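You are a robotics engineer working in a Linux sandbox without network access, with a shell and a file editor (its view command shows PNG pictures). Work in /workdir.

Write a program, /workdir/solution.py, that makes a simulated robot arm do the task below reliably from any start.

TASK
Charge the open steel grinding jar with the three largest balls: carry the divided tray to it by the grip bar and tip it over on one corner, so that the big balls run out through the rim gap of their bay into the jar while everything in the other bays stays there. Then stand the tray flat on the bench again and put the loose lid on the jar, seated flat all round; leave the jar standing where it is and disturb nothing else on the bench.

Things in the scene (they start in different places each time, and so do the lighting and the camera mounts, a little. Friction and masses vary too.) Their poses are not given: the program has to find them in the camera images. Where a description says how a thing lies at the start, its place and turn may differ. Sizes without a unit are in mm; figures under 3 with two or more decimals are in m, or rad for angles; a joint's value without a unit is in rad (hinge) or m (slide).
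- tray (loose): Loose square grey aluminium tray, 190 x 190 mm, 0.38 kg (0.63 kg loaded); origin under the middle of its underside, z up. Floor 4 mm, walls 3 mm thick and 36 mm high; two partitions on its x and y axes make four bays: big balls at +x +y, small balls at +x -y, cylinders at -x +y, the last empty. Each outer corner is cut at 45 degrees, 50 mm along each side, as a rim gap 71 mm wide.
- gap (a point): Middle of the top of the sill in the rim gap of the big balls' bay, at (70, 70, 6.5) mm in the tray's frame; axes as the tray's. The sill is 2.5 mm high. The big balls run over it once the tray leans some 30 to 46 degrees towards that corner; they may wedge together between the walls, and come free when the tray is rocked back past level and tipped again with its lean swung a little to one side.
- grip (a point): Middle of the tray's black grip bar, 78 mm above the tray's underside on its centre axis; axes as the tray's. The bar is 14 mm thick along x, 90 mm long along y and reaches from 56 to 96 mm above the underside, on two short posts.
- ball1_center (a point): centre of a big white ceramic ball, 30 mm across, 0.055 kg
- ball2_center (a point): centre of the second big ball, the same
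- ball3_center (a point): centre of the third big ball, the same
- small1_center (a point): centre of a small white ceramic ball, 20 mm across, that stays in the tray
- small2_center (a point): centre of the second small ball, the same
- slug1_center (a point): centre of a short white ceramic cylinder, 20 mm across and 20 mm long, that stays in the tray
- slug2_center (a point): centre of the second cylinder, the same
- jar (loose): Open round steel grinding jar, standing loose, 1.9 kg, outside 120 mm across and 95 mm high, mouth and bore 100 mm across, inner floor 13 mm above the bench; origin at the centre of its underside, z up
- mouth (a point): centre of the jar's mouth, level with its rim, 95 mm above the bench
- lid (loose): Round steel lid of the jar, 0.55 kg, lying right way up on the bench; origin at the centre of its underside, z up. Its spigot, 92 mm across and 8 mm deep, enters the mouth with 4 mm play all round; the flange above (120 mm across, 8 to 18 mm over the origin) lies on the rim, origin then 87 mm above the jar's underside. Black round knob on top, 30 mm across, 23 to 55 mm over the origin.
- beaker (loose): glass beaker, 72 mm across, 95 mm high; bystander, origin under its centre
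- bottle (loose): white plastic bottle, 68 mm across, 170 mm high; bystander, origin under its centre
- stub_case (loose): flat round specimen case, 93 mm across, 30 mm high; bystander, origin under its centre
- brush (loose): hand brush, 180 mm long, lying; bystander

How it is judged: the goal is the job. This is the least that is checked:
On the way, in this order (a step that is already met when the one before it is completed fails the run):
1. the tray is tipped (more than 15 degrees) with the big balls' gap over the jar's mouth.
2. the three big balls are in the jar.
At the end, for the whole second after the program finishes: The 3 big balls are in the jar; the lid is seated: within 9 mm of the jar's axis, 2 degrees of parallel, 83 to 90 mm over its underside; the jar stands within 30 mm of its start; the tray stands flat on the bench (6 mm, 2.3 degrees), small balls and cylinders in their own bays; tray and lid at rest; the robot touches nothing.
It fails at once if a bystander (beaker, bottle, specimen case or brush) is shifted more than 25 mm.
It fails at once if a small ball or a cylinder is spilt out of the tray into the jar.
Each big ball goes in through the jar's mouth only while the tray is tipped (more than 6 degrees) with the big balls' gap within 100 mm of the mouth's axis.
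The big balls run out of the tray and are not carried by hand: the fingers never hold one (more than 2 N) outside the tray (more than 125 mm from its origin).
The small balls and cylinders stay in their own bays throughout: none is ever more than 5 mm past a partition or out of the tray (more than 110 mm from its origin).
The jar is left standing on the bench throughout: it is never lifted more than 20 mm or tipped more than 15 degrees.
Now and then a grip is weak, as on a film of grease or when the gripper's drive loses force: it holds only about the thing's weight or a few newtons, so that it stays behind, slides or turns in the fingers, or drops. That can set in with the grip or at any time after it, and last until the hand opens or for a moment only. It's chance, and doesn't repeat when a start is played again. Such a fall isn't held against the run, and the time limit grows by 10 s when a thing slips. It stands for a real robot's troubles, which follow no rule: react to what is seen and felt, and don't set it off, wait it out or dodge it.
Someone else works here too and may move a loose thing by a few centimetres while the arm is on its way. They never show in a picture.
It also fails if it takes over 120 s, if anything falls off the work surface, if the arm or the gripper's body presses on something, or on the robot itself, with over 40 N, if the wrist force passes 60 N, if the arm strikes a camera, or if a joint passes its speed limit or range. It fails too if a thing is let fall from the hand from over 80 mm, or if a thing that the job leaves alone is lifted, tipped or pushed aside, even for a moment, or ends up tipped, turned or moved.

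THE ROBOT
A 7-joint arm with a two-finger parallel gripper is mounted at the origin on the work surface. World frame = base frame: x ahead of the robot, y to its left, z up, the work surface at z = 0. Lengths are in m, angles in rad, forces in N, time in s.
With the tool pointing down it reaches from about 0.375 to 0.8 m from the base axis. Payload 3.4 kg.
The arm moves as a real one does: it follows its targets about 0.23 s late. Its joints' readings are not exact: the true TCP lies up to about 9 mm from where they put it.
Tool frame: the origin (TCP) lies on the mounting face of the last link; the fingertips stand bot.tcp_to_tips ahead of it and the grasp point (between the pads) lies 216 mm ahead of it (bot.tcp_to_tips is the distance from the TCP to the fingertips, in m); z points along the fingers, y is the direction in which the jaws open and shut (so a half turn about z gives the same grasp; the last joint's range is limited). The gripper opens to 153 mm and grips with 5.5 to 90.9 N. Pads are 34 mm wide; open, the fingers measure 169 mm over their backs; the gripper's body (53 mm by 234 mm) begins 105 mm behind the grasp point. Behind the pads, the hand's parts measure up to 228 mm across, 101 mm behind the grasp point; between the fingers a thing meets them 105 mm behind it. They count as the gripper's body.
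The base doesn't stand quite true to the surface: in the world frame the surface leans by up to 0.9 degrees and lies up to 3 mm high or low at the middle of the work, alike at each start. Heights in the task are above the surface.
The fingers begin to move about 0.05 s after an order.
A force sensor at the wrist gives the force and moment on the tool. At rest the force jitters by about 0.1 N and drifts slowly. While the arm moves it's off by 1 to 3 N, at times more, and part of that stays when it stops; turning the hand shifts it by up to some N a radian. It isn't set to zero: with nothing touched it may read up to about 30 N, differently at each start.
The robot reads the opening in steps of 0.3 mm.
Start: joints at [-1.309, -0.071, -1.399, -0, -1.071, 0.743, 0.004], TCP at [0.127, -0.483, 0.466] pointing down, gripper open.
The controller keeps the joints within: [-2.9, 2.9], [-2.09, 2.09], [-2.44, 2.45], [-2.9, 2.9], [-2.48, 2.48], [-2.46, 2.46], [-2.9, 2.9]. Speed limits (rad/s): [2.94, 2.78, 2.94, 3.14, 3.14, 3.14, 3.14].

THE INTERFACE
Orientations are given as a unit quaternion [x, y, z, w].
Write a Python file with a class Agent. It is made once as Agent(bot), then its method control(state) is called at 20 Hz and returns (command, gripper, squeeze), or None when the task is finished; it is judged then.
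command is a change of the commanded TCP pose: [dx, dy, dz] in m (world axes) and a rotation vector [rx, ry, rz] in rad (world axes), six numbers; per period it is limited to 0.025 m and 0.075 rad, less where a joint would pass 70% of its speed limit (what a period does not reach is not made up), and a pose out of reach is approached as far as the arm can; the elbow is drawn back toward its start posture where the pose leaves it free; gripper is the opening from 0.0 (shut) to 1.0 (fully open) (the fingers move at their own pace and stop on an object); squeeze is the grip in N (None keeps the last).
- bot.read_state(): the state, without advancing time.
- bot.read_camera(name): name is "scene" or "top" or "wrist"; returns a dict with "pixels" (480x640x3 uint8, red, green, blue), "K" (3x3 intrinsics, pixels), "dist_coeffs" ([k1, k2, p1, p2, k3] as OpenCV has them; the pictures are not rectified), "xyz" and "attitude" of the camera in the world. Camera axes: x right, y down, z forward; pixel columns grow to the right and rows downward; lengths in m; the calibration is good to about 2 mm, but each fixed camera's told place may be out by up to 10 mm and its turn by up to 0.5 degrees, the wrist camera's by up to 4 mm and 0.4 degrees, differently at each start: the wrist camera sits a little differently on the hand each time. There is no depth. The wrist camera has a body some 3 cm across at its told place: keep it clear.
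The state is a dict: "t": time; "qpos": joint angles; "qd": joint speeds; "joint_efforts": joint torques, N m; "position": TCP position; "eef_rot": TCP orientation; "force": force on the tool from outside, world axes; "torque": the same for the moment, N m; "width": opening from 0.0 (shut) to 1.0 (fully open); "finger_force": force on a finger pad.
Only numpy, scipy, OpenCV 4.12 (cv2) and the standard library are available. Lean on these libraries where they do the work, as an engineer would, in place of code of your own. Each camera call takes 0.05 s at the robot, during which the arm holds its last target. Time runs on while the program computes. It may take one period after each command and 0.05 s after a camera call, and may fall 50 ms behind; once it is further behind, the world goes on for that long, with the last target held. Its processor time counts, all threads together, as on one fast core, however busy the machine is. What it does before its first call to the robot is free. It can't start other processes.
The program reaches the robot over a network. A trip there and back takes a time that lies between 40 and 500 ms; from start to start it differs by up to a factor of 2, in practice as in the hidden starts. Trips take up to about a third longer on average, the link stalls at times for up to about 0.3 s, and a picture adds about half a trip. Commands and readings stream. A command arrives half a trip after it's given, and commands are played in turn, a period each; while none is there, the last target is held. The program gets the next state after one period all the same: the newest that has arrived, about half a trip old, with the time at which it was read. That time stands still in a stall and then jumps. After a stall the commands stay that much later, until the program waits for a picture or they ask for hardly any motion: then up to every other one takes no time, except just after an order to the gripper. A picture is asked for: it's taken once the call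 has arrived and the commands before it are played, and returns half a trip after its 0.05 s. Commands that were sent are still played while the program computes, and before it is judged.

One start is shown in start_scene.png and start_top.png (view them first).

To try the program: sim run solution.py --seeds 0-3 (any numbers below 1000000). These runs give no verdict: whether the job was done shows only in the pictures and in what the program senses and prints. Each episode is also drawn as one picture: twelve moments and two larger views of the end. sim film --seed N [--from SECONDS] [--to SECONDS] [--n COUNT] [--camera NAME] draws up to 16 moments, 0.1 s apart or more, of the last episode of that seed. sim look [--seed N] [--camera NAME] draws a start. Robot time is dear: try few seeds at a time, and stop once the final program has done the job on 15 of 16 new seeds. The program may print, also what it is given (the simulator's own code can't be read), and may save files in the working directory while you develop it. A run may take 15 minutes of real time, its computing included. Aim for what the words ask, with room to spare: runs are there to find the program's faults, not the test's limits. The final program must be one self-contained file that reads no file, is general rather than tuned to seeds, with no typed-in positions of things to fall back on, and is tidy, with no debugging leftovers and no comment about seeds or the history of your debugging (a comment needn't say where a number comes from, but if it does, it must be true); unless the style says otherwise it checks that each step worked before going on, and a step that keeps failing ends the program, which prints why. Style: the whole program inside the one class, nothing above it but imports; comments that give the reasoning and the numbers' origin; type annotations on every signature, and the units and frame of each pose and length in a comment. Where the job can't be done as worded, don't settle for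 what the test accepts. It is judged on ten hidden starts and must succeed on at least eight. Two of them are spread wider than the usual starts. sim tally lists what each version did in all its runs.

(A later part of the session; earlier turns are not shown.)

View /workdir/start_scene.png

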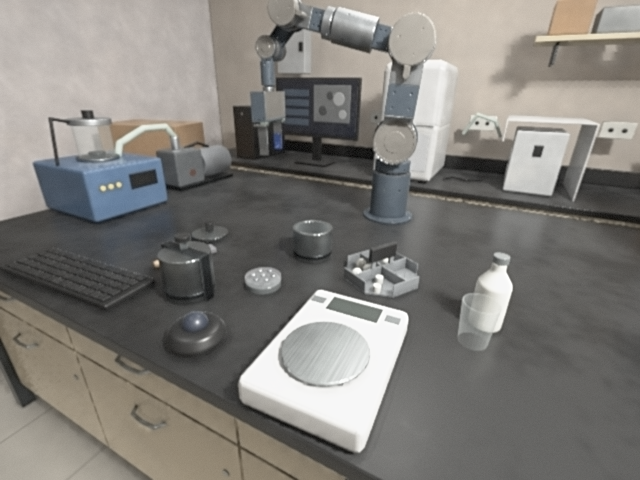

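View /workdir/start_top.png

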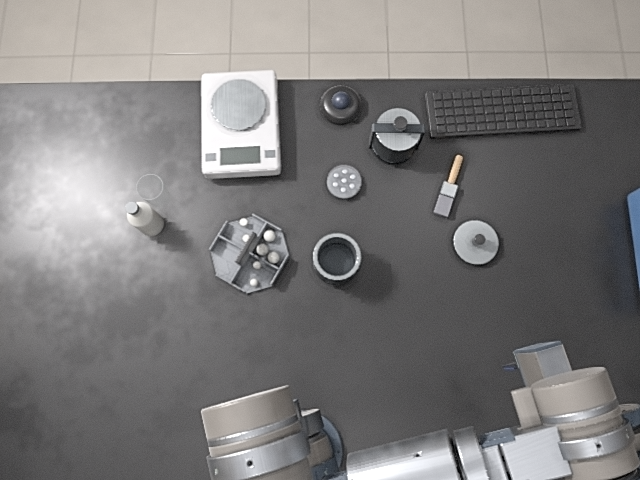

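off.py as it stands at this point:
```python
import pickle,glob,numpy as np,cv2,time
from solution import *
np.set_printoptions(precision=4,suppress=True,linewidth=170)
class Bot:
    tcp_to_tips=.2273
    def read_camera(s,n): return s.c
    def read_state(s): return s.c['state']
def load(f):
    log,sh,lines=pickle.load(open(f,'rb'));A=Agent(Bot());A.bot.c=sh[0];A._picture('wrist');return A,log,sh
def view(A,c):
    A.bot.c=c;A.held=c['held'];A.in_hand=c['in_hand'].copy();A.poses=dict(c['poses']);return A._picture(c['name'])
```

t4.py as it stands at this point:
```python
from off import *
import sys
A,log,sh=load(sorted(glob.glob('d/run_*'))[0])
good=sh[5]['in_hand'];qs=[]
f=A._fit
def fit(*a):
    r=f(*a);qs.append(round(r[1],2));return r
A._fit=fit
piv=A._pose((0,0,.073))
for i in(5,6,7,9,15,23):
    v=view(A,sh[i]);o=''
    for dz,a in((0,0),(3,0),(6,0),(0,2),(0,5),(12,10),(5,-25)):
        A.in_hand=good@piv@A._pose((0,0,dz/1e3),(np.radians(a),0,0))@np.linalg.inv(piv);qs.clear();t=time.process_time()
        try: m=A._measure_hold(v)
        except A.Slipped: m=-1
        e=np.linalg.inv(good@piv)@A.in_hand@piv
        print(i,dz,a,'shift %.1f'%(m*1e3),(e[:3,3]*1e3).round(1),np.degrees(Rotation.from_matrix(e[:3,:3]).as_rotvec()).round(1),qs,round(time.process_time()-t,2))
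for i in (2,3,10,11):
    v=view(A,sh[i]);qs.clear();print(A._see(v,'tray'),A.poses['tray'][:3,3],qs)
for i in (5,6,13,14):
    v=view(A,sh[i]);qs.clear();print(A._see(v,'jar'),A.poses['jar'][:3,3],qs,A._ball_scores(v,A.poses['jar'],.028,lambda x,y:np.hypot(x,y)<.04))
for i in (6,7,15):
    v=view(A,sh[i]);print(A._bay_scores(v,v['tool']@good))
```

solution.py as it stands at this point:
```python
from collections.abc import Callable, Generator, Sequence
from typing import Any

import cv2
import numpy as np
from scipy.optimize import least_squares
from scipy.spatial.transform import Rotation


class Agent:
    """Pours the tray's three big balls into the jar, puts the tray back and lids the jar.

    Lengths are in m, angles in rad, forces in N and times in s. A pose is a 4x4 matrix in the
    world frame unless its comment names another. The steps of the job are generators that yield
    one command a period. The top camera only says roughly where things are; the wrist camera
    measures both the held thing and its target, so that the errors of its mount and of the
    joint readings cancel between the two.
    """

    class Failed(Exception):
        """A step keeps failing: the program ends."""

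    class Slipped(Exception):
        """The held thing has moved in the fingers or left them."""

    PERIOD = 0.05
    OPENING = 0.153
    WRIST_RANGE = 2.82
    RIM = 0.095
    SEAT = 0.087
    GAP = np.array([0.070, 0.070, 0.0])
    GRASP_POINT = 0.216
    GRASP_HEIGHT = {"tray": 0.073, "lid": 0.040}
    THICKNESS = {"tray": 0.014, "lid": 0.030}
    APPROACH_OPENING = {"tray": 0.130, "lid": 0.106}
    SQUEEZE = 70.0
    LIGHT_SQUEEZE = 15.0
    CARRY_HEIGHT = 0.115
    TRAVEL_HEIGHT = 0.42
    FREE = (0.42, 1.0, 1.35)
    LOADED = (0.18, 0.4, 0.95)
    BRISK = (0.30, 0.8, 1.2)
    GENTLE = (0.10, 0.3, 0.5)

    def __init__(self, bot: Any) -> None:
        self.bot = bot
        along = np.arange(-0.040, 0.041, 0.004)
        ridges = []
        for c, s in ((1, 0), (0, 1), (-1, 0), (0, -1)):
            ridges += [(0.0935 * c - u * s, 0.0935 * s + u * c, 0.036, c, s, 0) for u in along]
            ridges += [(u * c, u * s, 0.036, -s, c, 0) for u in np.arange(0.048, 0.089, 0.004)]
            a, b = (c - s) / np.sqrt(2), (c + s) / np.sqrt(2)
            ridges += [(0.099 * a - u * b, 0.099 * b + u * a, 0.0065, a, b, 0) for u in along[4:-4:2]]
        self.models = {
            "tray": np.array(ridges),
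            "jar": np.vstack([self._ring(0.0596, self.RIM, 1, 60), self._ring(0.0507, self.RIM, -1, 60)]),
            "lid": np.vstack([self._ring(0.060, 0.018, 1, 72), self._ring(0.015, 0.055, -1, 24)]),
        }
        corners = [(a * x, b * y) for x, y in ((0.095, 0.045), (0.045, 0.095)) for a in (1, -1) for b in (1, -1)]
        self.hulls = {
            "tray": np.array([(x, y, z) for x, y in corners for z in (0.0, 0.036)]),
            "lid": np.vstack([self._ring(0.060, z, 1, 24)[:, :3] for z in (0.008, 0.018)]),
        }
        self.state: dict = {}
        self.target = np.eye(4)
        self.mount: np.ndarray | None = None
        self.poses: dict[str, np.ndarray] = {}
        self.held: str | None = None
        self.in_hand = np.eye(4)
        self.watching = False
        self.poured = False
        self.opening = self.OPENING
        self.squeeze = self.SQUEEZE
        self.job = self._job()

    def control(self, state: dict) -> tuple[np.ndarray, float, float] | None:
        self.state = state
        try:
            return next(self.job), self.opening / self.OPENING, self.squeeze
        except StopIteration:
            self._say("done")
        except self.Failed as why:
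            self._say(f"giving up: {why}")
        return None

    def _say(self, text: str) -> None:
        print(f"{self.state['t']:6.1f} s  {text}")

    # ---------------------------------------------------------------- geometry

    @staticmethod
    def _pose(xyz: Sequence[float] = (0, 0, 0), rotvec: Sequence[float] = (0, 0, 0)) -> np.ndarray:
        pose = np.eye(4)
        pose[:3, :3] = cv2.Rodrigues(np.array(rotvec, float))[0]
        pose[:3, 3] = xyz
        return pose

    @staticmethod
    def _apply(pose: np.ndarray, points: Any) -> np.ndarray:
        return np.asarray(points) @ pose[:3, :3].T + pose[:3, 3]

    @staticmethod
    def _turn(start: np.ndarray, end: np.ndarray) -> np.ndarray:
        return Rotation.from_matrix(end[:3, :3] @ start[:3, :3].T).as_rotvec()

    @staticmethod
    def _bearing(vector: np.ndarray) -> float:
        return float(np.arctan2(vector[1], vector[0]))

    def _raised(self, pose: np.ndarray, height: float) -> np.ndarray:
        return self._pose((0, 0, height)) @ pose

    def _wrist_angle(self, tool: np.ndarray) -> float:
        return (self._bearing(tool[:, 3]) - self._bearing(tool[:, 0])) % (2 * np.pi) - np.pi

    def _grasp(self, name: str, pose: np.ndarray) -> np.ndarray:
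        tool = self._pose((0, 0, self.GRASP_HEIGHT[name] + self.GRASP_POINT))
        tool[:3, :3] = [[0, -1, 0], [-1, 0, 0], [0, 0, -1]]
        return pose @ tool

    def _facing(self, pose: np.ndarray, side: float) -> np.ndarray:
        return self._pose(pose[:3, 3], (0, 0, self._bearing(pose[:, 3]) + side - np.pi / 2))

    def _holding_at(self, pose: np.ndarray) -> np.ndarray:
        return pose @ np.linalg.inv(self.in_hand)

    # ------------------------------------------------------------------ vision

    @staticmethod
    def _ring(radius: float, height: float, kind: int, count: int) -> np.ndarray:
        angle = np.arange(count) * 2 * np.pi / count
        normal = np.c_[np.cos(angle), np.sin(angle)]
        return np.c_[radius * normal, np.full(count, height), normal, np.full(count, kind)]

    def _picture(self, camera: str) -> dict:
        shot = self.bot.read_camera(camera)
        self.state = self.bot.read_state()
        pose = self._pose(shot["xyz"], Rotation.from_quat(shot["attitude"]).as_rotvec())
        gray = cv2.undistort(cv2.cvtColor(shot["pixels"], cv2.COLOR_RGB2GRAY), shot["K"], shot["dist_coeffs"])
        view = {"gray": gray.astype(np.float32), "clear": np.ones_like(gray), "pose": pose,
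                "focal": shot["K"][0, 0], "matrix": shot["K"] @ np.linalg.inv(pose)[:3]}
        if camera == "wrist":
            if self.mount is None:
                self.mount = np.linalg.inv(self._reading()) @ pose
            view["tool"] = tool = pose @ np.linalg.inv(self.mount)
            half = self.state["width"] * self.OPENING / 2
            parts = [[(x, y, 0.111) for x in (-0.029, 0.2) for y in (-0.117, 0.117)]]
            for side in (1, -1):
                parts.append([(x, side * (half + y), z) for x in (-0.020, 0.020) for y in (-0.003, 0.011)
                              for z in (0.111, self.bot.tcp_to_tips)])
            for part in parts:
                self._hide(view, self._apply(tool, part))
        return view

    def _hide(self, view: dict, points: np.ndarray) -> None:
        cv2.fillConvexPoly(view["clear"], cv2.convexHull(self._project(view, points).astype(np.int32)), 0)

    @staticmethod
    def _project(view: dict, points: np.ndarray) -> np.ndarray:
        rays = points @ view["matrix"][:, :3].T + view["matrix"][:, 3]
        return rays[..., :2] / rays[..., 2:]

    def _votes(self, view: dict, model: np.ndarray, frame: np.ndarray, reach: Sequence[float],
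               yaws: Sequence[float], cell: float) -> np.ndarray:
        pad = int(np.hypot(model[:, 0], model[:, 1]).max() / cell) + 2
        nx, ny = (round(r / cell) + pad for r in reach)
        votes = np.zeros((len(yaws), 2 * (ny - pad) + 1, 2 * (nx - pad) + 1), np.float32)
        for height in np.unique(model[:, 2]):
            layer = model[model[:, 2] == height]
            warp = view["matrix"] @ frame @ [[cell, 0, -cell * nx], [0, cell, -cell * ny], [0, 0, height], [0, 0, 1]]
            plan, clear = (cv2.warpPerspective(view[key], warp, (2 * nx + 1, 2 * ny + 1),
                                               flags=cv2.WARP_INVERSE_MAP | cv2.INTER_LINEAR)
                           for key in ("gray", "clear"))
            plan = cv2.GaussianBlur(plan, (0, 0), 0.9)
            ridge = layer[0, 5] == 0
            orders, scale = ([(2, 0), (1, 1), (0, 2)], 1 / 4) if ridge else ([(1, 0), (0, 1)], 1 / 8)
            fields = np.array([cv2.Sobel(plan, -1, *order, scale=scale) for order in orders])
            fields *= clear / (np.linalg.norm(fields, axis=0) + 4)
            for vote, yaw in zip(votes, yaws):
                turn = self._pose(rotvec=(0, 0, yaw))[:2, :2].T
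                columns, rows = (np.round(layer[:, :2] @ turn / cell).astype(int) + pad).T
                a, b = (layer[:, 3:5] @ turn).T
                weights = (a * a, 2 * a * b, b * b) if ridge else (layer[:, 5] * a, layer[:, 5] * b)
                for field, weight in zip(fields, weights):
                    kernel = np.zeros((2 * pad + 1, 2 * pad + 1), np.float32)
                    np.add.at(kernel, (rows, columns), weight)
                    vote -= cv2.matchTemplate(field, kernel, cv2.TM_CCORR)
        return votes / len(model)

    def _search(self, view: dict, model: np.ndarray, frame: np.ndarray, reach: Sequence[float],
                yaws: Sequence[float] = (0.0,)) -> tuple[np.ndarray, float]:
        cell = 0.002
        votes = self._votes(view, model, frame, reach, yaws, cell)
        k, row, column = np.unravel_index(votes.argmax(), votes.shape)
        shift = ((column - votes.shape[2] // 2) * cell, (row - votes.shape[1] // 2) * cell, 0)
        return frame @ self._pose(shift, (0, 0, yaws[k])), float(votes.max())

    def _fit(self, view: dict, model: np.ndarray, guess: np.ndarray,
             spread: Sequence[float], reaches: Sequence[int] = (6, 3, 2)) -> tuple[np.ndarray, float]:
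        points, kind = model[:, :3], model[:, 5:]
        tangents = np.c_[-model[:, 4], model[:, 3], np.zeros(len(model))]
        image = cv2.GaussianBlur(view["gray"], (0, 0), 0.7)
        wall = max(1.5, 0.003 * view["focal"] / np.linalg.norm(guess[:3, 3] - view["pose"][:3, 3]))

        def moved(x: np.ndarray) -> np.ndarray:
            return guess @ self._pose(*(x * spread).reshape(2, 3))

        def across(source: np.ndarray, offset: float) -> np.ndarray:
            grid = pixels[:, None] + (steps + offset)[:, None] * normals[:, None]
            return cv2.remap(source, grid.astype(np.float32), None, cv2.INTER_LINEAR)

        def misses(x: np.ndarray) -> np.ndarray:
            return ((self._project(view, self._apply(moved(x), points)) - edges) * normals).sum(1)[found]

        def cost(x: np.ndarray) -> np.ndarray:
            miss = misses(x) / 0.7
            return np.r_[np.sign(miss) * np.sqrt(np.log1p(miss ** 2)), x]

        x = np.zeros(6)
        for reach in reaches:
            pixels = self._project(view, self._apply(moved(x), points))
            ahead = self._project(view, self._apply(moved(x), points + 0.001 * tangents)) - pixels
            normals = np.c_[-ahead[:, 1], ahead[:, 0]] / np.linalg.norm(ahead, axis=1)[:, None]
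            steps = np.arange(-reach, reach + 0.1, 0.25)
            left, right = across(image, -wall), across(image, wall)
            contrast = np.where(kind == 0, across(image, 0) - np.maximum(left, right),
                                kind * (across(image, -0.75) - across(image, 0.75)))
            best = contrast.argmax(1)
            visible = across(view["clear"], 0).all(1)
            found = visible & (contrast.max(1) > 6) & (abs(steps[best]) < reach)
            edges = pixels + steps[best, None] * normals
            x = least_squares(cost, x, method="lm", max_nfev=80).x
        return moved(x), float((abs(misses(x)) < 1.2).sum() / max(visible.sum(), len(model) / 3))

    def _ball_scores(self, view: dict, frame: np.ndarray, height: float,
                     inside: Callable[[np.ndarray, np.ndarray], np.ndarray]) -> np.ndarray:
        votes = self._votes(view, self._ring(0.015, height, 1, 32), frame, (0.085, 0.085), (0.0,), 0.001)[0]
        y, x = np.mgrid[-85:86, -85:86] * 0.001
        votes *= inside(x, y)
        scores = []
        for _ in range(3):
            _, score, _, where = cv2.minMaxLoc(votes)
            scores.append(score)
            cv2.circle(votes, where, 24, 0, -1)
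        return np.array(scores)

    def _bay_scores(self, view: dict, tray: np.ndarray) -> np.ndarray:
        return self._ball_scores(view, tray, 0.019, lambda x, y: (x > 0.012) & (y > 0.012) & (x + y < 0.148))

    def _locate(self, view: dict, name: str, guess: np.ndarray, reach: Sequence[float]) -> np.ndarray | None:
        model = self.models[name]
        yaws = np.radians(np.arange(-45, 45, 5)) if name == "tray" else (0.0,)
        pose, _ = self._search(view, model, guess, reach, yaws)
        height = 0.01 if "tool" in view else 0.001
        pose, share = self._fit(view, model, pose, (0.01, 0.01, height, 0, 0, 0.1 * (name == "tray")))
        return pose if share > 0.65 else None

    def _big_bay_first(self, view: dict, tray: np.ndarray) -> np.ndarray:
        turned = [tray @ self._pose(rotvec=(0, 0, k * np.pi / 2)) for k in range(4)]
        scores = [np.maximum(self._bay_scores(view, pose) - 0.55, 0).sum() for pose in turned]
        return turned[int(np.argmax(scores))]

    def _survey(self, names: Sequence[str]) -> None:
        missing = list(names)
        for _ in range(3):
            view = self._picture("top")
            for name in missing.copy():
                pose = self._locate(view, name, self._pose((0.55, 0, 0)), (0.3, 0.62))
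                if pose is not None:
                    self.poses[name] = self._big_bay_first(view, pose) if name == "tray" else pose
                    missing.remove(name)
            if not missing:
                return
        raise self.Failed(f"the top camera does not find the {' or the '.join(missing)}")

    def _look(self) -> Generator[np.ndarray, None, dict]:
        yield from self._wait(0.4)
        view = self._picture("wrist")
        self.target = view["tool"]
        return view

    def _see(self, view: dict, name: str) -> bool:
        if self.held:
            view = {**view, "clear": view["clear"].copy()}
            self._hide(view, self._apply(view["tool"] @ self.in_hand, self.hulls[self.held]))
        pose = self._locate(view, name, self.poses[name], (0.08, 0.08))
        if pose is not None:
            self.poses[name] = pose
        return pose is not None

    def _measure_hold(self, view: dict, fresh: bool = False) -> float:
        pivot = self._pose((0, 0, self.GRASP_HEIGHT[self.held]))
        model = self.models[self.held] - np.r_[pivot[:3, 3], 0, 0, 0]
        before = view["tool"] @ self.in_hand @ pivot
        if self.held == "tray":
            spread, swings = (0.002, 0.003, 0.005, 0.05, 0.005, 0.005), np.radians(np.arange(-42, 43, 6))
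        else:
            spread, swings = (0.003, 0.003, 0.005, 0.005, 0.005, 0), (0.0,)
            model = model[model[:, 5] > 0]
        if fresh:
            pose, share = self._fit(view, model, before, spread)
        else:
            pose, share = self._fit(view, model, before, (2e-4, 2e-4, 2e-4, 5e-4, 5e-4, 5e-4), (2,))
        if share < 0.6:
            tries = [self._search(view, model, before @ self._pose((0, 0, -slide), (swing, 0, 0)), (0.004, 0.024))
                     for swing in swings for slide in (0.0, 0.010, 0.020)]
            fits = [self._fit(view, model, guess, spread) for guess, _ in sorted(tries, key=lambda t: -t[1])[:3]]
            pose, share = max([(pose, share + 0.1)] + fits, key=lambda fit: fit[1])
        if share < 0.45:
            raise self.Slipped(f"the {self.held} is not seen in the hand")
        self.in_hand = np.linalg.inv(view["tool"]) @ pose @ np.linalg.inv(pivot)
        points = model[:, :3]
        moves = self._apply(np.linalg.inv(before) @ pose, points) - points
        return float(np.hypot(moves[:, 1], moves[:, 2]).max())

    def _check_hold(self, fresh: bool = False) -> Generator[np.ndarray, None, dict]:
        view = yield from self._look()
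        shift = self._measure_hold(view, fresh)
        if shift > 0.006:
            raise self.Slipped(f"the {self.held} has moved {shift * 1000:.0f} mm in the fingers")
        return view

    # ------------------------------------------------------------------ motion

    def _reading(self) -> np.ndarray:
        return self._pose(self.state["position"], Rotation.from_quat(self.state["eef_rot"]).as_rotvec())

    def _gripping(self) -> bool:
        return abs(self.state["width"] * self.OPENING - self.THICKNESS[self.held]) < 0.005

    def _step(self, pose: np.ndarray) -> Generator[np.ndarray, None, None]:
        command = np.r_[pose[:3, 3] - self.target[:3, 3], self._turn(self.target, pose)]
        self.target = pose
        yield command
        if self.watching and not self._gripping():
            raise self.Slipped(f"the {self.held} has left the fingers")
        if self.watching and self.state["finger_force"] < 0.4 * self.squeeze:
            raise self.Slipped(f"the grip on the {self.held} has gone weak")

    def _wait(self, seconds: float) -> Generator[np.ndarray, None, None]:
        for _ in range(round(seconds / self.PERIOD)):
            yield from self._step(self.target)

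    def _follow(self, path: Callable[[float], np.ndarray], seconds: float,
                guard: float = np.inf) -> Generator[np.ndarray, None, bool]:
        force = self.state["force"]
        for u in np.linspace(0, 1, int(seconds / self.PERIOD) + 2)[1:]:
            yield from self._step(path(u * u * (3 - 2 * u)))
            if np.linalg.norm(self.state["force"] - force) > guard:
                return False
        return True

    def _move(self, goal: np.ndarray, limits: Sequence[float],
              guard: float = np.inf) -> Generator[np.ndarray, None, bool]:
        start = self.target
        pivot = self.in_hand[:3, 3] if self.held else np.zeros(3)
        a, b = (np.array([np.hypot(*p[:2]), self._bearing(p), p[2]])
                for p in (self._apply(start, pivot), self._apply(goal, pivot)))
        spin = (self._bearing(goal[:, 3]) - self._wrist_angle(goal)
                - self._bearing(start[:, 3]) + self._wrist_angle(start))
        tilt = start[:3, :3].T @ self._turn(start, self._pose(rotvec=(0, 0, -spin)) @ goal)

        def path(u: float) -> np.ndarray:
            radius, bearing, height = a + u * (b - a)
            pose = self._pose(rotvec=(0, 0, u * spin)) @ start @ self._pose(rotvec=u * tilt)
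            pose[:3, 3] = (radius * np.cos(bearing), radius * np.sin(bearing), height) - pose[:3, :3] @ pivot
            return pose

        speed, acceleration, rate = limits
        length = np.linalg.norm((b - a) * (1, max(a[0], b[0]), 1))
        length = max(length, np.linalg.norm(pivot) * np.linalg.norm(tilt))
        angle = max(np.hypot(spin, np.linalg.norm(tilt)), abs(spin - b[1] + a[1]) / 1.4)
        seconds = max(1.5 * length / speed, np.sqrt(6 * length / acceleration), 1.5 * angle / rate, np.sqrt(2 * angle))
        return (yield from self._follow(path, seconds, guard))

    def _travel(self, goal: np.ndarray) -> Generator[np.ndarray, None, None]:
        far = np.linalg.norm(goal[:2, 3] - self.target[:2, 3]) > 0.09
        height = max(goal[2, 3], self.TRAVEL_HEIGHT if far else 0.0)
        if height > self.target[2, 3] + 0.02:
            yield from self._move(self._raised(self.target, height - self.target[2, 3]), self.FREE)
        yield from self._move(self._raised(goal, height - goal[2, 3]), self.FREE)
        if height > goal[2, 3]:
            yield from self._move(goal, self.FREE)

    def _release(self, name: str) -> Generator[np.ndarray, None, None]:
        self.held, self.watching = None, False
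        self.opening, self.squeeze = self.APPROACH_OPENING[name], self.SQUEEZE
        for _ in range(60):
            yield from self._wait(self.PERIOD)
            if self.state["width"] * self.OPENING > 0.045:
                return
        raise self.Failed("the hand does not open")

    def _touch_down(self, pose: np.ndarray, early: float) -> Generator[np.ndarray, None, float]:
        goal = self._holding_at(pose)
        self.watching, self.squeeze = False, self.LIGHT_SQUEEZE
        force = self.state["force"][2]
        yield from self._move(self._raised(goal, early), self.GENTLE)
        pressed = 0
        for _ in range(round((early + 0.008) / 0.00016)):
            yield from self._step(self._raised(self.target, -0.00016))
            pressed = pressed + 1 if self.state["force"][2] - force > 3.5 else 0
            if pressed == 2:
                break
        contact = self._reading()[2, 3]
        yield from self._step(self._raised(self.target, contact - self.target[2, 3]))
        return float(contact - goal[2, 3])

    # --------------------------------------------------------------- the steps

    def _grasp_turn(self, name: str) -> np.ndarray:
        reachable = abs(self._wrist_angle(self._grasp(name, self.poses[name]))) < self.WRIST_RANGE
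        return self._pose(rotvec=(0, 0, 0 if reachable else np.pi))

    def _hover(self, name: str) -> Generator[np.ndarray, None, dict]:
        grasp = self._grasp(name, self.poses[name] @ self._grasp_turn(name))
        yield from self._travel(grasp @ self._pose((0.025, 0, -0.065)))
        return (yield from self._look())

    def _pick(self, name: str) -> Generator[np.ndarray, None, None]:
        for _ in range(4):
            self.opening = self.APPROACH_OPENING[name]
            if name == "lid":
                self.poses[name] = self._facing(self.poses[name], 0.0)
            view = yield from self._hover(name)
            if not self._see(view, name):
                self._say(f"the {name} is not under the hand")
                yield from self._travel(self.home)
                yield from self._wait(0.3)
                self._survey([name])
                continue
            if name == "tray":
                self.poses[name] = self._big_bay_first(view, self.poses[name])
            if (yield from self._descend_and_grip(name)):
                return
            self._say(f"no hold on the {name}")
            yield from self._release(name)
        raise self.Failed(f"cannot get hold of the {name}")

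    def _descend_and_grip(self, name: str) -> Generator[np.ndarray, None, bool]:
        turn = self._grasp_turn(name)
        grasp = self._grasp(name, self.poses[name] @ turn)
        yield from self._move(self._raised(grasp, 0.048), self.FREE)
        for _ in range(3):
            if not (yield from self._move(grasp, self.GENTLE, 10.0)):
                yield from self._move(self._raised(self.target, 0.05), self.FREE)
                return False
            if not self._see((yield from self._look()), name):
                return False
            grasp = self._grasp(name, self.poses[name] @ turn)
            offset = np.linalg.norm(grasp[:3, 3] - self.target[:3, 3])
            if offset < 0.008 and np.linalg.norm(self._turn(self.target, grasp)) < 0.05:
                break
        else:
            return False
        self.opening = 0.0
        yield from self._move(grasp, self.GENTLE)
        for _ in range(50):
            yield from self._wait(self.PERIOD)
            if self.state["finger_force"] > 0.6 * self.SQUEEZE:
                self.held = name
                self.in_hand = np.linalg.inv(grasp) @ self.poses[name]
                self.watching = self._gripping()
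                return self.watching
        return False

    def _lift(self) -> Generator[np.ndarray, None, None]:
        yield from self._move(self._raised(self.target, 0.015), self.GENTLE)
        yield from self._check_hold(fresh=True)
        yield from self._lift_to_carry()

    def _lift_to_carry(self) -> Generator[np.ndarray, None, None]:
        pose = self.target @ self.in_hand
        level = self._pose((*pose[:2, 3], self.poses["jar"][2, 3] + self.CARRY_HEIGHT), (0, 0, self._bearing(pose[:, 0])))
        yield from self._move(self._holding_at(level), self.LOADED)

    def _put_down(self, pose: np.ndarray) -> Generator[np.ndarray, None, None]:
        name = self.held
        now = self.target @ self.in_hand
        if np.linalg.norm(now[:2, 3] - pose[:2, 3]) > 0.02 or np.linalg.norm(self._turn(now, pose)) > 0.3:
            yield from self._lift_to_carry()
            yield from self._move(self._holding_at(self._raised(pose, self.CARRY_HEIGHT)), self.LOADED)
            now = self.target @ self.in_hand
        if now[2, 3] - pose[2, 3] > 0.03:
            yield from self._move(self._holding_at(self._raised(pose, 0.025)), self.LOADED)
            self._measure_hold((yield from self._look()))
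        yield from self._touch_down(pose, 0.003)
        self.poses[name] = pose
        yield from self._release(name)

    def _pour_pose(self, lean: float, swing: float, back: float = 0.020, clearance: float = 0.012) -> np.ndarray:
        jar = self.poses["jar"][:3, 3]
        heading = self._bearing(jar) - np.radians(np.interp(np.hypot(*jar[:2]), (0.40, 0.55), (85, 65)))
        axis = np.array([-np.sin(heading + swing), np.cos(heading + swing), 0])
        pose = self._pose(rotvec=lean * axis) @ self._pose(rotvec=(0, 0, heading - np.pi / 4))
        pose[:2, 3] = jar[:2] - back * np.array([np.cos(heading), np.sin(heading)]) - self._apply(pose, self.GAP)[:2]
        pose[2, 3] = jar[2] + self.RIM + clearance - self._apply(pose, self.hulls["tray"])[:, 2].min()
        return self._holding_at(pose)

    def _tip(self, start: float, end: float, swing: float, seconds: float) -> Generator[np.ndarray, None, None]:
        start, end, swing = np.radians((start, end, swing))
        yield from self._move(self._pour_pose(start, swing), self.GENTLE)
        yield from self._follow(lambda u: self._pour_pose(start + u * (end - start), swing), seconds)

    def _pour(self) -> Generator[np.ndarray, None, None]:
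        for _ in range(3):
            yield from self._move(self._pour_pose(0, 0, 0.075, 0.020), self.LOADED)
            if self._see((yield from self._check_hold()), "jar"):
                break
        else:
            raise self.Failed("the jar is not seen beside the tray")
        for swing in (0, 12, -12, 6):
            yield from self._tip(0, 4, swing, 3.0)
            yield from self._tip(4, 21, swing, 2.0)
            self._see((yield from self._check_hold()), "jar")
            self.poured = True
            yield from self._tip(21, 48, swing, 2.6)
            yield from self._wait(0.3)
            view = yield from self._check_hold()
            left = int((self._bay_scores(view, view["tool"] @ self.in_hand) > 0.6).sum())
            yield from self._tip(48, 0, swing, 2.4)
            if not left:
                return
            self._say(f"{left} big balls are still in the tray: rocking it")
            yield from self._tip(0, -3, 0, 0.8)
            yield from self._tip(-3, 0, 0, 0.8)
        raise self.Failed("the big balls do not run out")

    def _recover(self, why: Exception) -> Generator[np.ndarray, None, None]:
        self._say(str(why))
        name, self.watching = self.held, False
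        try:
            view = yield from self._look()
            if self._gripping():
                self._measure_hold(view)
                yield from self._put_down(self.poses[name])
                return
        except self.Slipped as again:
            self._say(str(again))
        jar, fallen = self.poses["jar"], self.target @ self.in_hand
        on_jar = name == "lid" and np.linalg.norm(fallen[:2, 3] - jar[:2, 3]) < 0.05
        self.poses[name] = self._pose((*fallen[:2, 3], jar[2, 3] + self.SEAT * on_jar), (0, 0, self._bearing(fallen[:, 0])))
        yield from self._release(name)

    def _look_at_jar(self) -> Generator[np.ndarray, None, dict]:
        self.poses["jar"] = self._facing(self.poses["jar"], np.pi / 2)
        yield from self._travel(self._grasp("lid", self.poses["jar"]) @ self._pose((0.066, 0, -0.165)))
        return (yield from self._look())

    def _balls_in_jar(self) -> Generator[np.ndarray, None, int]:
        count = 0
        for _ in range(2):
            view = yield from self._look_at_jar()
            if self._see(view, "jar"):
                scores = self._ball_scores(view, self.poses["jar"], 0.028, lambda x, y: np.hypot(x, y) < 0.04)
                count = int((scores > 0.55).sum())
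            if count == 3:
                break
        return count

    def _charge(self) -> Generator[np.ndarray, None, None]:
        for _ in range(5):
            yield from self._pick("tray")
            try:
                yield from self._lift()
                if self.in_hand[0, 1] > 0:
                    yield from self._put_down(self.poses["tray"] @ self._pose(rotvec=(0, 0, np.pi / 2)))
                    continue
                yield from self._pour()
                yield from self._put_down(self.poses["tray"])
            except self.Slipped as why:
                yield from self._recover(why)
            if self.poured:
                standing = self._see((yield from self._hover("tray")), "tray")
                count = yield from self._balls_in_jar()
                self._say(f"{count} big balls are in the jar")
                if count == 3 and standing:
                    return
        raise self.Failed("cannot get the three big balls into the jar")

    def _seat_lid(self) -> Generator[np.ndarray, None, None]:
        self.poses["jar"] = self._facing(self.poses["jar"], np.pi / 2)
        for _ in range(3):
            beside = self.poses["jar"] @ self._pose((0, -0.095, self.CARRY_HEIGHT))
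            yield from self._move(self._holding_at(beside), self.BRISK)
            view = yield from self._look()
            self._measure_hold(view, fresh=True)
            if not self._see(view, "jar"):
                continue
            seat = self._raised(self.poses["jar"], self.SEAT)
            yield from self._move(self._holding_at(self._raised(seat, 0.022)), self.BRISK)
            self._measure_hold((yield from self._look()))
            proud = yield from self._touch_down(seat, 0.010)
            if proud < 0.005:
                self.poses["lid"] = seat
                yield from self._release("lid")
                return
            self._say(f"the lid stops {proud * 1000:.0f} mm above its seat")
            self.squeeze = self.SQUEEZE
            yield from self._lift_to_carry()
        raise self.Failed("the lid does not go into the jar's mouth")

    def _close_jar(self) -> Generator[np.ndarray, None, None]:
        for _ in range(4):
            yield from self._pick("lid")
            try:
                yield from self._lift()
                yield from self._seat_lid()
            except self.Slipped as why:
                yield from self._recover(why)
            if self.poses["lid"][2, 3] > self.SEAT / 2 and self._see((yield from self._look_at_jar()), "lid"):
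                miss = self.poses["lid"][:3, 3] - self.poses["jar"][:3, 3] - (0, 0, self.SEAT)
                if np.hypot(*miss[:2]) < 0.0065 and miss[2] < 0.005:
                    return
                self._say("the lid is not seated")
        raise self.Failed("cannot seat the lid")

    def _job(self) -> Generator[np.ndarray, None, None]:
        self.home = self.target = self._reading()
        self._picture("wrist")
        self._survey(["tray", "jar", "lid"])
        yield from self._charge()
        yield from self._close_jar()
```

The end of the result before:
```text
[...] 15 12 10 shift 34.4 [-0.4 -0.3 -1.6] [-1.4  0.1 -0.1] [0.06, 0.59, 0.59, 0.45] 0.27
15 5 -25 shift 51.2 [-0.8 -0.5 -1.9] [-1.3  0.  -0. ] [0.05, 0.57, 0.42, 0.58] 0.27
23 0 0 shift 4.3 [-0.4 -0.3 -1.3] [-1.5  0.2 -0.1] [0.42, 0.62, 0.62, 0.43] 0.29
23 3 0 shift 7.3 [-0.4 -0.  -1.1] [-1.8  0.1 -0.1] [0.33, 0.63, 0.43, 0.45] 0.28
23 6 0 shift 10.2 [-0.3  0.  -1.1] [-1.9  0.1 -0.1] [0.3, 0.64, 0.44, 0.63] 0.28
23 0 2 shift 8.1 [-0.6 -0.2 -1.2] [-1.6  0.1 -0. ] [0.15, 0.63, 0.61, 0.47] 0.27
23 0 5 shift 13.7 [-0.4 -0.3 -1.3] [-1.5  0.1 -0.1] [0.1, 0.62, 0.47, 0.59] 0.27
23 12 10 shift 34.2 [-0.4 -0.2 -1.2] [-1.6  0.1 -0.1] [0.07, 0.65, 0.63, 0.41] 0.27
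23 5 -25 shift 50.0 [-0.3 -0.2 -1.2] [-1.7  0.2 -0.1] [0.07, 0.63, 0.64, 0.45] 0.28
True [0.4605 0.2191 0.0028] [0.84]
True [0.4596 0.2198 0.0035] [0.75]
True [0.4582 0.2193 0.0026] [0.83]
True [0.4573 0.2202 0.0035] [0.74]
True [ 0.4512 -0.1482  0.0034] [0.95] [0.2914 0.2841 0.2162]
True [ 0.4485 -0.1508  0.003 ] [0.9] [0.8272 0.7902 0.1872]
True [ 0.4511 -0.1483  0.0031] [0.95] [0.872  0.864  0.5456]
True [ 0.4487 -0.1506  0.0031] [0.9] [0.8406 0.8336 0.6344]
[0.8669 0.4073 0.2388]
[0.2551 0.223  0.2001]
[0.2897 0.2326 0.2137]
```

```bash
cd /workdir; cat > t5.py <<'E'
from off import *
from scipy.ndimage import map_coordinates
A,log,sh=load(sorted(glob.glob('d/run_*'))[0])
M=A.models['tray'];W=M[M[:,2]>.03]
for i in(2,10,3,11):
    v=view(A,sh[i]);T,q=A._fit(v,W,sh[i+1]['poses']['tray'],(.01,.01,.01,0,0,.1))
    for k in range(4):
        a=np.pi/4+k*np.pi/2;r=np.arange(.093,.103,.0005);P=[map_coordinates(v['gray'],A._project(v,A._apply(T,np.c_[r*np.cos(a)-u*np.sin(a),r*np.sin(a)+u*np.cos(a),0*r+.0065])).T[::-1],order=3) for u in np.arange(-.02,.02,.002)]
        print(i,k,np.median(P,0).astype(int))
ims=[]
for i in(5,6,7,15):
    v=view(A,sh[i]);im=cv2.resize(cv2.cvtColor((v['gray']*v['clear']**1+v['gray']*.6*(1-v['clear'])).astype(np.uint8),cv2.COLOR_GRAY2BGR),None,fx=3,fy=3,interpolation=cv2.INTER_CUBIC)
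    for p in A._project(v,A._apply(v['tool']@sh[5]['in_hand'],M[:,:3])): cv2.circle(im,(p*3+1.5).astype(int),1,(0,0,255),-1)
    ims.append(im[300:1020,430:1400])
cv2.imwrite('m.png',np.vstack([np.hstack(ims[:2]),np.hstack(ims[2:])]))
E
python3 t5.py
```

View /workdir/m.png

```text
2 0 [172 172 172 172 173 172 174 178 185 190 192 187 171 145 117  94  81  80  84  89]
2 1 [168 158 144 143 148 161 176 190 199 202 194 175 150 128 116 112 113 115 119 123]
2 2 [181 181 177 165 151 149 163 184 199 207 202 181 151 120  98  88  84  87  91  95]
2 3 [153 152 149 148 143 143 138 145 142 144 151 153 148 135 116  98  89  85  87  90]
10 0 [172 172 172 172 173 173 176 180 185 189 190 182 162 132 102  79  71  74  81  88]
10 1 [176 170 165 161 159 168 181 195 204 204 194 174 151 130 119 116 118 121 125 129]
10 2 [179 180 177 164 150 144 155 175 192 201 199 183 156 124 102  89  87  88  90  93]
10 3 [145 144 144 144 141 140 142 146 157 164 168 166 159 144 124 101  85  77  78  82]
3 0 [171 171 173 174 174 171 168 172 181 187 191 189 168 127  87  72  78  88  93  94]
3 1 [169 154 143 140 129 143 181 202 206 206 204 184 153 133 134 136 137 138 141 146]
3 2 [147 143 136 116  97  99 110 109 112 114 110 110 105 103  89  88  89  93  94  97]
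3 3 [106 106 106 106 100  86  85  95 107 107 108 108 108 107 104  89  87  91  94  95]
11 0 [170 171 172 173 173 169 166 172 181 186 190 187 163 118  80  68  75  85  91  91]
11 1 [179 160 143 133 121 142 188 212 215 215 212 192 156 133 134 136 138 139 141 146]
11 2 [169 170 163 137 108  97 126 139 143 133 126 125 123 109  92  86  90  94  94  93]
11 3 [117 117 119 118 112 103 103 105 111 111 112 111 110 107 103  86  85  85  85  86]
```

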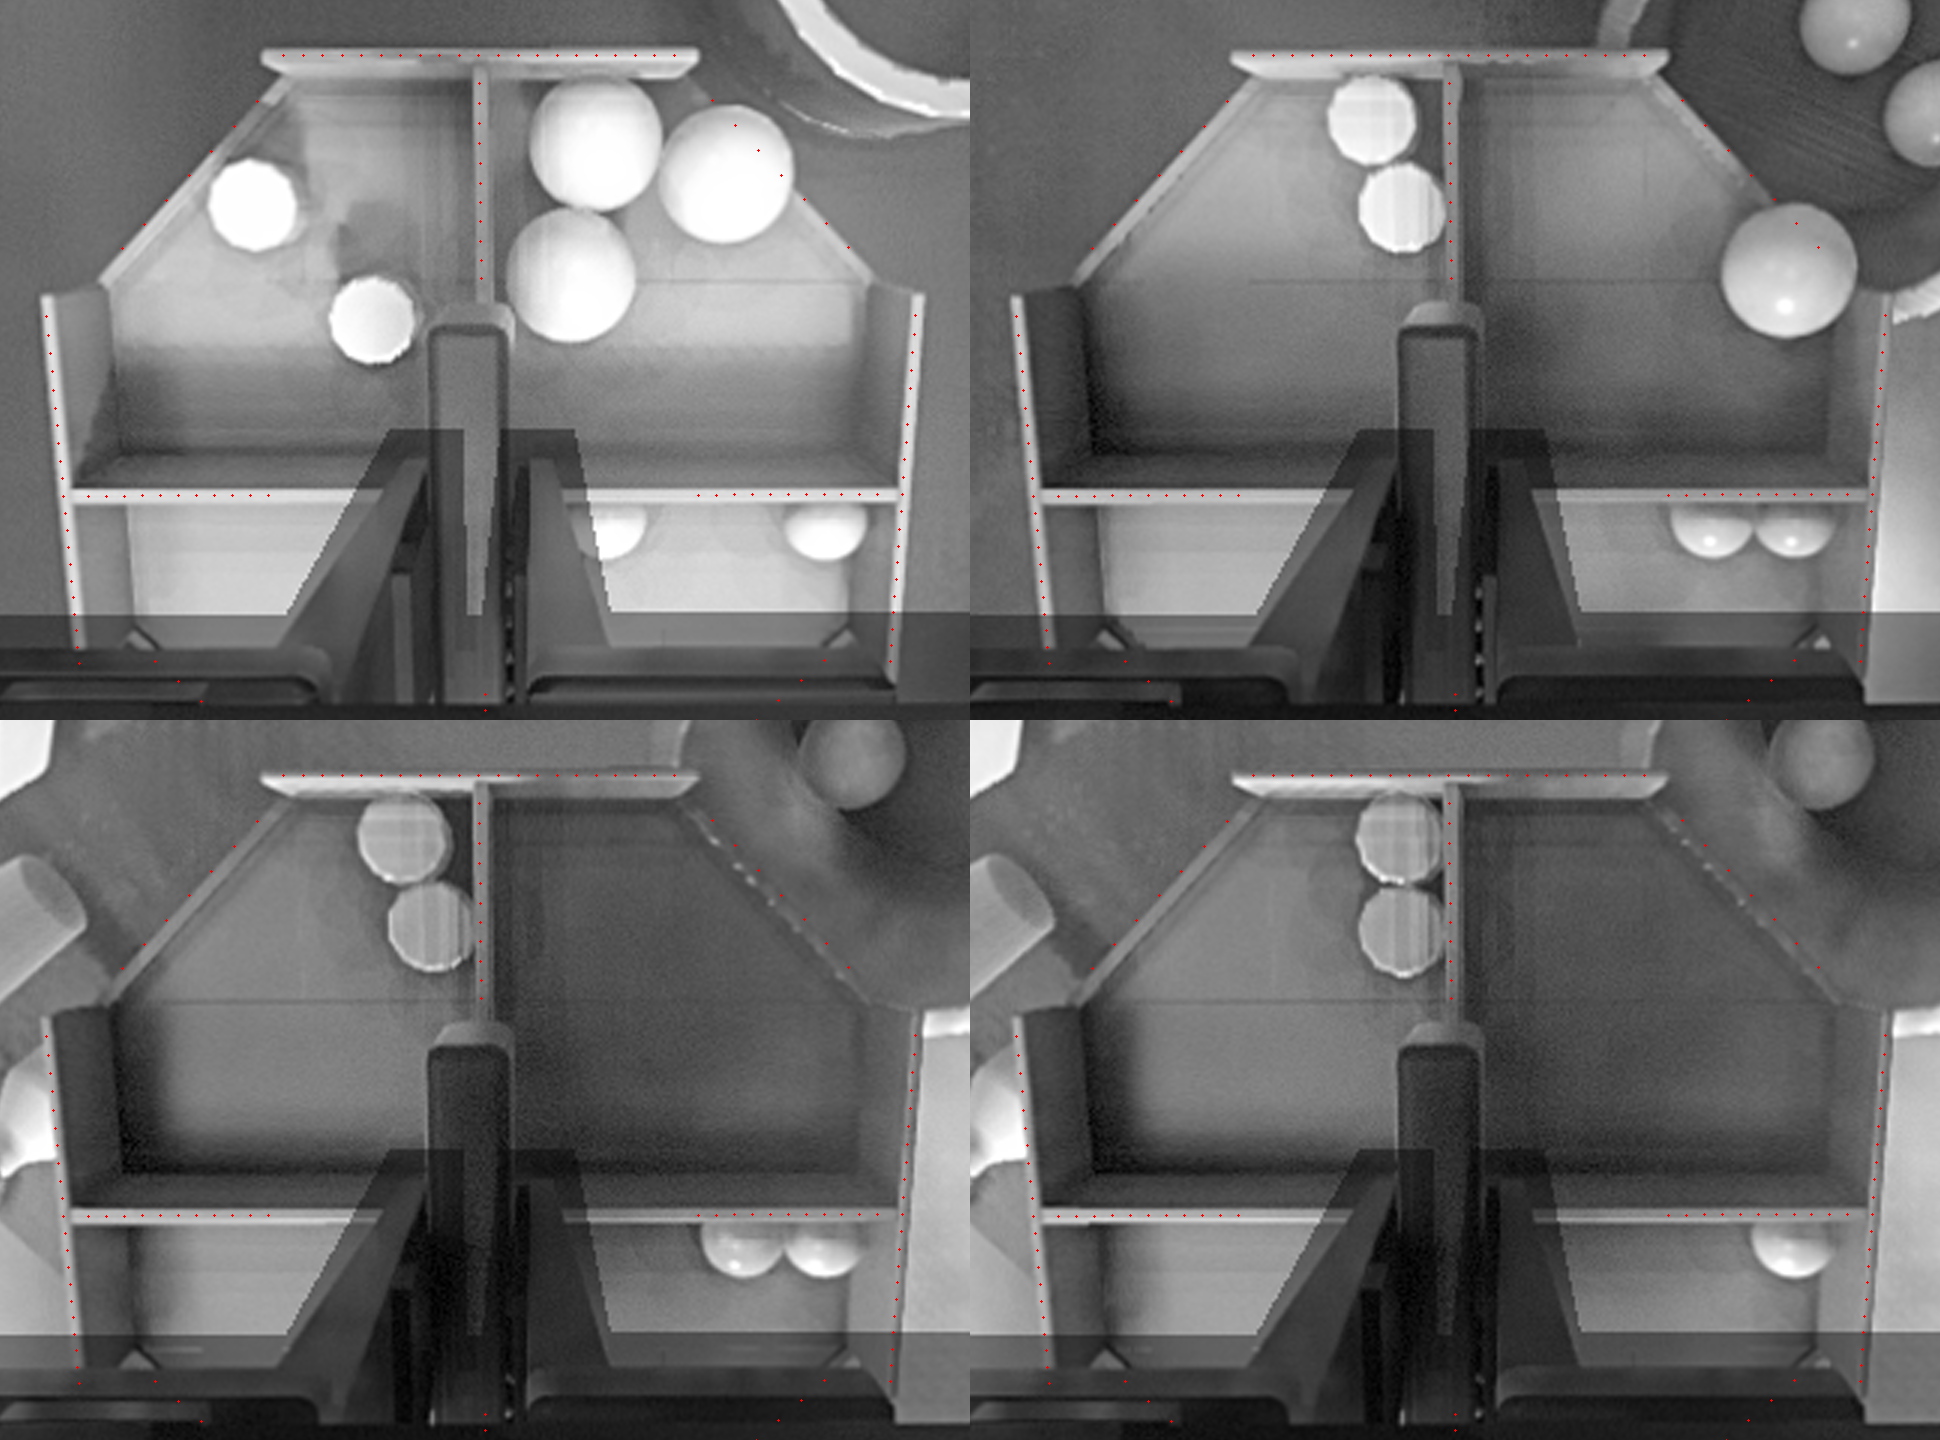

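```bash
cd /workdir; cat > edl.py <<'E'
s=open('solution.py').read()
def rep(a,b):
    global s
    assert s.count(a)==1,(s.count(a),a); s=s.replace(a,b)
def cut(a,b,new):
    global s
    i=s.index(a); j=s.index(b,i) if b else len(s); s=s[:i]+new+s[j:]
def save(): open('solution.py','w').write(s)
E
cat > ed2.py <<'E'
from edl import *
cut('        along = np','        self.models','''        edges = []
        for quarter in np.arange(4) * np.pi / 2:
            for side in (1, -1):
                edges.append(self._line(quarter, 0.0935 + side * 0.0015, (-0.040, 0.040), 0.036, side))
                edges.append(self._line(quarter, side * 0.0015, (0.046, 0.086), 0.036, side))
            edges.append(self._line(quarter + np.pi / 4, 0.099, (-0.026, 0.026), 0.0065, 1))
''')
rep('np.array(ridges)','np.vstack(edges)')
rep('''    def _picture(''','''    @staticmethod
    def _line(bearing: float, distance: float, span: Sequence[float], height: float, kind: int) -> np.ndarray:
        c, s = np.cos(bearing), np.sin(bearing)
        return np.array([(distance * c - u * s, distance * s + u * c, height, c, s, kind)
                         for u in np.arange(span[0], span[1] + 0.001, 0.005)])

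    def _picture(''')
cut('            ridge = layer','            fields *=','''            fields = np.array([cv2.Sobel(plan, -1, *order, scale=1 / 8) for order in ((1, 0), (0, 1))])
''')
cut('                a, b = (layer','                    kernel = np','''                for field, weight in zip(fields, (layer[:, 3:5] @ turn).T * layer[:, 5]):
''')
cut('        wall = max','\n        def moved','')
cut('            left, right = across','            best = c','''            contrast = kind * (across(image, -0.75) - across(image, 0.75))
''')
rep('(contrast.max(1) > 6)','(contrast.max(1) > 4)')
rep('reaches: Sequence[int] = (6, 3, 2)','reaches: Sequence[int] = (4, 3, 2)')
save()
E
python3 ed2.py; python3 t4.py; cat > t6.py <<'E'
from off import *
A,log,sh=load(sorted(glob.glob('d/run_*'))[0]);qs=[]
f=A._fit
def fit(*a):
    r=f(*a);qs.append(round(r[1],2));return r
A._fit=fit
f2=A._search
def se(*a):
    r=f2(*a);qs.append(round(r[1],2));return r
A._search=se
for g in sorted(glob.glob('d/top_*')):
    c,w,st=pickle.load(open(g,'rb'));c['state']=st;A.bot.c=c;qs.clear();t=time.process_time();A._survey(['tray','jar','lid'])
    print(*[A.poses[k][:2,3].round(3) for k in A.poses],round(np.degrees(A._bearing(A.poses['tray'][:,0]))),qs,round(time.process_time()-t,2))
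E
python3 t6.py
```

```text
5 0 0 shift 0.1 [ 0.3 -0.1 -0. ] [-0. -0.  0.] [0.9] 0.01
5 3 0 shift 1.0 [-0.  0.  2.] [-0.  0. -0.] [0.7] 0.01
5 6 0 shift 6.1 [ 0.4 -0.1 -0. ] [-0.  0.  0.] [0.23, 0.89, 0.9, 0.51] 0.21
5 0 2 shift 4.1 [ 0.4 -0.   0. ] [-0.1  0.   0. ] [0.44, 0.89, 0.89, 0.89] 0.18
5 0 5 shift 9.7 [ 0.4 -0.1 -0. ] [ 0.  0. -0.] [0.38, 0.89, 0.9, 0.9] 0.19
5 12 10 shift 30.4 [ 0.3 -0.   0.1] [-0.2 -0.   0. ] [0.06, 0.89, 0.9, 0.9] 0.17
5 5 -25 shift 52.4 [ 0.4 -0.1 -0. ] [-0.  0. -0.] [0.13, 0.9, 0.89, 0.52] 0.19
6 0 0 shift 0.2 [ 0.2 -0.2 -0.1] [-0. -0.  0.] [0.8] 0.0
6 3 0 shift 3.2 [ 0.3 -0.2 -0.1] [-0.  0.  0.] [0.48, 0.8, 0.81, 0.81] 0.21
6 6 0 shift 6.7 [ 0.3 -0.5 -0.3] [0.2 0.  0. ] [0.19, 0.8, 0.8, 0.81] 0.2
6 0 2 shift 4.1 [ 0.3 -0.3 -0.2] [0.  0.1 0. ] [0.35, 0.8, 0.81, 0.8] 0.2
6 0 5 shift 9.9 [ 0.3 -0.3 -0.2] [0. 0. 0.] [0.3, 0.81, 0.8, 0.8] 0.2
6 12 10 shift 30.3 [ 0.3 -0.3 -0.2] [0. 0. 0.] [0.08, 0.81, 0.8, 0.81] 0.2
6 5 -25 shift 52.8 [ 0.3 -0.4 -0.2] [0.1 0.  0. ] [0.18, 0.8, 0.8, 0.8] 0.19
7 0 0 shift 0.1 [ 0.2 -0.1  0.1] [-0. -0.  0.] [0.63] 0.0
7 3 0 shift 6.3 [ 0.2 -1.  -2.1] [ 0.1  0.6 -0.1] [0.48, 0.52, 0.76, 0.77] 0.2
7 6 0 shift 9.4 [ 0.3 -1.2 -2.1] [ 0.3  0.6 -0.1] [0.22, 0.49, 0.75, 0.75] 0.2
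7 0 2 shift 6.3 [ 0.2 -1.2 -2.1] [ 0.3  0.6 -0.1] [0.38, 0.77, 0.53, 0.77] 0.2
7 0 5 shift 11.8 [ 0.3 -1.3 -2.2] [ 0.4  0.6 -0.1] [0.32, 0.76, 0.78, 0.53] 0.2
7 12 10 shift 32.3 [ 0.2 -1.2 -2.2] [ 0.3  0.6 -0.1] [0.1, 0.75, 0.52, 0.59] 0.2
7 5 -25 shift 54.9 [ 0.2 -1.1 -2.1] [ 0.2  0.6 -0.1] [0.17, 0.75, 0.49, 0.59] 0.23
9 0 0 shift 0.1 [0.1 0.1 0.1] [ 0. -0.  0.] [0.96] 0.0
9 3 0 shift 1.2 [-0.   0.2  1.8] [-0.  0. -0.] [0.88] 0.01
9 6 0 shift 5.9 [0.1 0.1 0.1] [ 0.  -0.   0.1] [0.37, 0.96, 0.96, 0.96] 0.19
9 0 2 shift 3.9 [0.1 0.1 0.1] [ 0.  -0.   0.1] [0.55, 0.96, 0.96, 0.96] 0.19
9 0 5 shift 9.7 [0.1 0.1 0.1] [-0.  -0.   0.1] [0.33, 0.96, 0.96, 0.96] 0.2
9 12 10 shift 30.0 [0.1 0.1 0.2] [-0.  -0.   0.1] [0.06, 0.96, 0.96, 0.96] 0.19
9 5 -25 shift 52.4 [0.1 0.  0.1] [ 0.  -0.   0.1] [0.12, 0.96, 0.96, 0.96] 0.18
15 0 0 shift 0.2 [ 0.2 -0.2 -0.1] [-0. -0. -0.] [0.62] 0.0
15 3 0 shift 6.3 [ 0.2 -0.8 -2.2] [-0.1  0.5 -0.2] [0.36, 0.5, 0.77, 0.55] 0.21
15 6 0 shift 9.4 [ 0.2 -1.  -2.4] [ 0.2  0.5 -0.2] [0.2, 0.77, 0.56, 0.47] 0.22
15 0 2 shift 6.7 [ 0.2 -0.9 -2.3] [ 0.   0.5 -0.2] [0.39, 0.77, 0.49, 0.77] 0.19
15 0 5 shift 12.5 [ 0.2 -0.8 -2.2] [-0.   0.5 -0.2] [0.34, 0.77, 0.77, 0.5] 0.2
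15 12 10 shift 32.8 [ 0.2 -0.9 -2.3] [ 0.1  0.5 -0.2] [0.09, 0.77, 0.57, 0.5] 0.24
15 5 -25 shift 56.2 [-1.8 -1.5 -3.9] [ 0.4 -0.2  0.1] [0.15, 0.48, 0.57, 0.6] 0.23
23 0 0 shift 0.2 [ 0.2 -0.2 -0. ] [-0. -0. -0.] [0.63] 0.0
23 3 0 shift 6.2 [ 0.3 -1.  -2.1] [ 0.1  0.6 -0.1] [0.45, 0.52, 0.77, 0.77] 0.23
23 6 0 shift 9.4 [ 0.2 -1.3 -2.2] [ 0.4  0.5 -0.2] [0.2, 0.5, 0.76, 0.57] 0.24
23 0 2 shift 6.2 [ 0.3 -1.2 -2.2] [ 0.3  0.6 -0.1] [0.37, 0.77, 0.51, 0.77] 0.21
23 0 5 shift 12.0 [ 0.3 -1.1 -2.2] [ 0.2  0.6 -0.1] [0.35, 0.77, 0.77, 0.51] 0.22
23 12 10 shift 32.3 [ 0.3 -1.2 -2.1] [ 0.3  0.6 -0.1] [0.1, 0.77, 0.46, 0.51] 0.23
23 5 -25 shift 55.0 [ 0.3 -1.2 -2.1] [ 0.3  0.6 -0.1] [0.15, 0.5, 0.76, 0.57] 0.25
True [0.4609 0.2192 0.0043] [0.94]
True [0.4601 0.2198 0.0037] [0.94]
True [0.4586 0.2193 0.004 ] [0.95]
True [0.4577 0.2202 0.0037] [0.94]
True [ 0.4512 -0.1481  0.0034] [0.95] [0.2909 0.2846 0.216 ]
True [ 0.4485 -0.1508  0.0029] [0.91] [0.8275 0.7903 0.1866]
True [ 0.4511 -0.1483  0.0031] [0.95] [0.8721 0.864  0.5452]
True [ 0.4487 -0.1506  0.0031] [0.9] [0.8406 0.8336 0.6344]
[0.8669 0.4073 0.2388]
[0.2551 0.223  0.2001]
[0.2897 0.2326 0.2137]
[0.479 0.18 ] [ 0.638 -0.06 ] [ 0.509 -0.456] 124 [0.55, 0.88, 0.89, 1.0, 0.86, 1.0] 0.25
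[0.523 0.276] [ 0.469 -0.001] [ 0.416 -0.441] 76 [0.49, 0.8, 0.89, 1.0, 0.86, 0.93] 0.23
[0.415 0.285] [ 0.508 -0.089] [ 0.543 -0.282] 7 [0.43, 0.83, 0.9, 1.0, 0.86, 0.97] 0.22
[0.513 0.156] [ 0.622 -0.226] [ 0.508 -0.442] 90 [0.52, 0.88, 0.89, 1.0, 0.84, 0.97] 0.22
[0.416 0.245] [ 0.446 -0.042] [ 0.403 -0.454] -52 [0.48, 0.84, 0.9, 1.0, 0.88, 0.97] 0.23
[0.587 0.155] [ 0.618 -0.166] [ 0.453 -0.374] -129 [0.55, 0.85, 0.92, 1.0, 0.86, 0.97] 0.22
[0.498 0.264] [ 0.521 -0.194] [ 0.429 -0.421] 54 [0.46, 0.83, 0.89, 1.0, 0.87, 0.97] 0.23
[0.552 0.263] [ 0.461 -0.183] [ 0.422 -0.423] -157 [0.42, 0.9, 0.9, 1.0, 0.85, 0.96] 0.23
[0.505 0.238] [0.643 0.001] [ 0.512 -0.327] -49 [0.53, 0.89, 0.9, 1.0, 0.88, 0.95] 0.23
[0.56  0.191] [ 0.522 -0.024] [ 0.527 -0.426] 53 [0.4, 0.84, 0.9, 1.0, 0.87, 0.96] 0.22
[0.458 0.269] [ 0.546 -0.143] [ 0.43  -0.431] 162 [0.49, 0.87, 0.89, 1.0, 0.84, 0.94] 0.24
[0.582 0.245] [ 0.565 -0.129] [ 0.494 -0.369] -86 [0.49, 0.82, 0.9, 1.0, 0.88, 0.96] 0.22
[0.428 0.28 ] [ 0.55  -0.058] [ 0.538 -0.381] -138 [0.46, 0.77, 0.91, 1.0, 0.87, 0.97] 0.22
[0.474 0.289] [ 0.408 -0.119] [ 0.544 -0.257] 35 [0.53, 0.86, 0.92, 1.0, 0.87, 0.95] 0.22
[0.566 0.196] [ 0.465 -0.067] [ 0.44  -0.367] 153 [0.44, 0.87, 0.91, 1.0, 0.83, 0.94] 0.23
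[0.522 0.21 ] [ 0.5   -0.063] [ 0.462 -0.426] 80 [0.54, 0.89, 0.88, 1.0, 0.83, 0.97] 0.22
[0.544 0.165] [ 0.541 -0.201] [ 0.537 -0.447] -159 [0.49, 0.8, 0.89, 1.0, 0.86, 0.95] 0.22
[0.564 0.355] [ 0.6  -0.13] [ 0.562 -0.408] 124 [0.51, 0.87, 0.91, 1.0, 0.86, 0.95] 0.23
[0.474 0.274] [ 0.598 -0.149] [ 0.49 -0.37] -66 [0.54, 0.87, 0.9, 1.0, 0.86, 0.96] 0.23
[0.505 0.245] [ 0.512 -0.008] [ 0.383 -0.225] 53 [0.37, 0.85, 0.91, 1.0, 0.87, 1.0] 0.22
```

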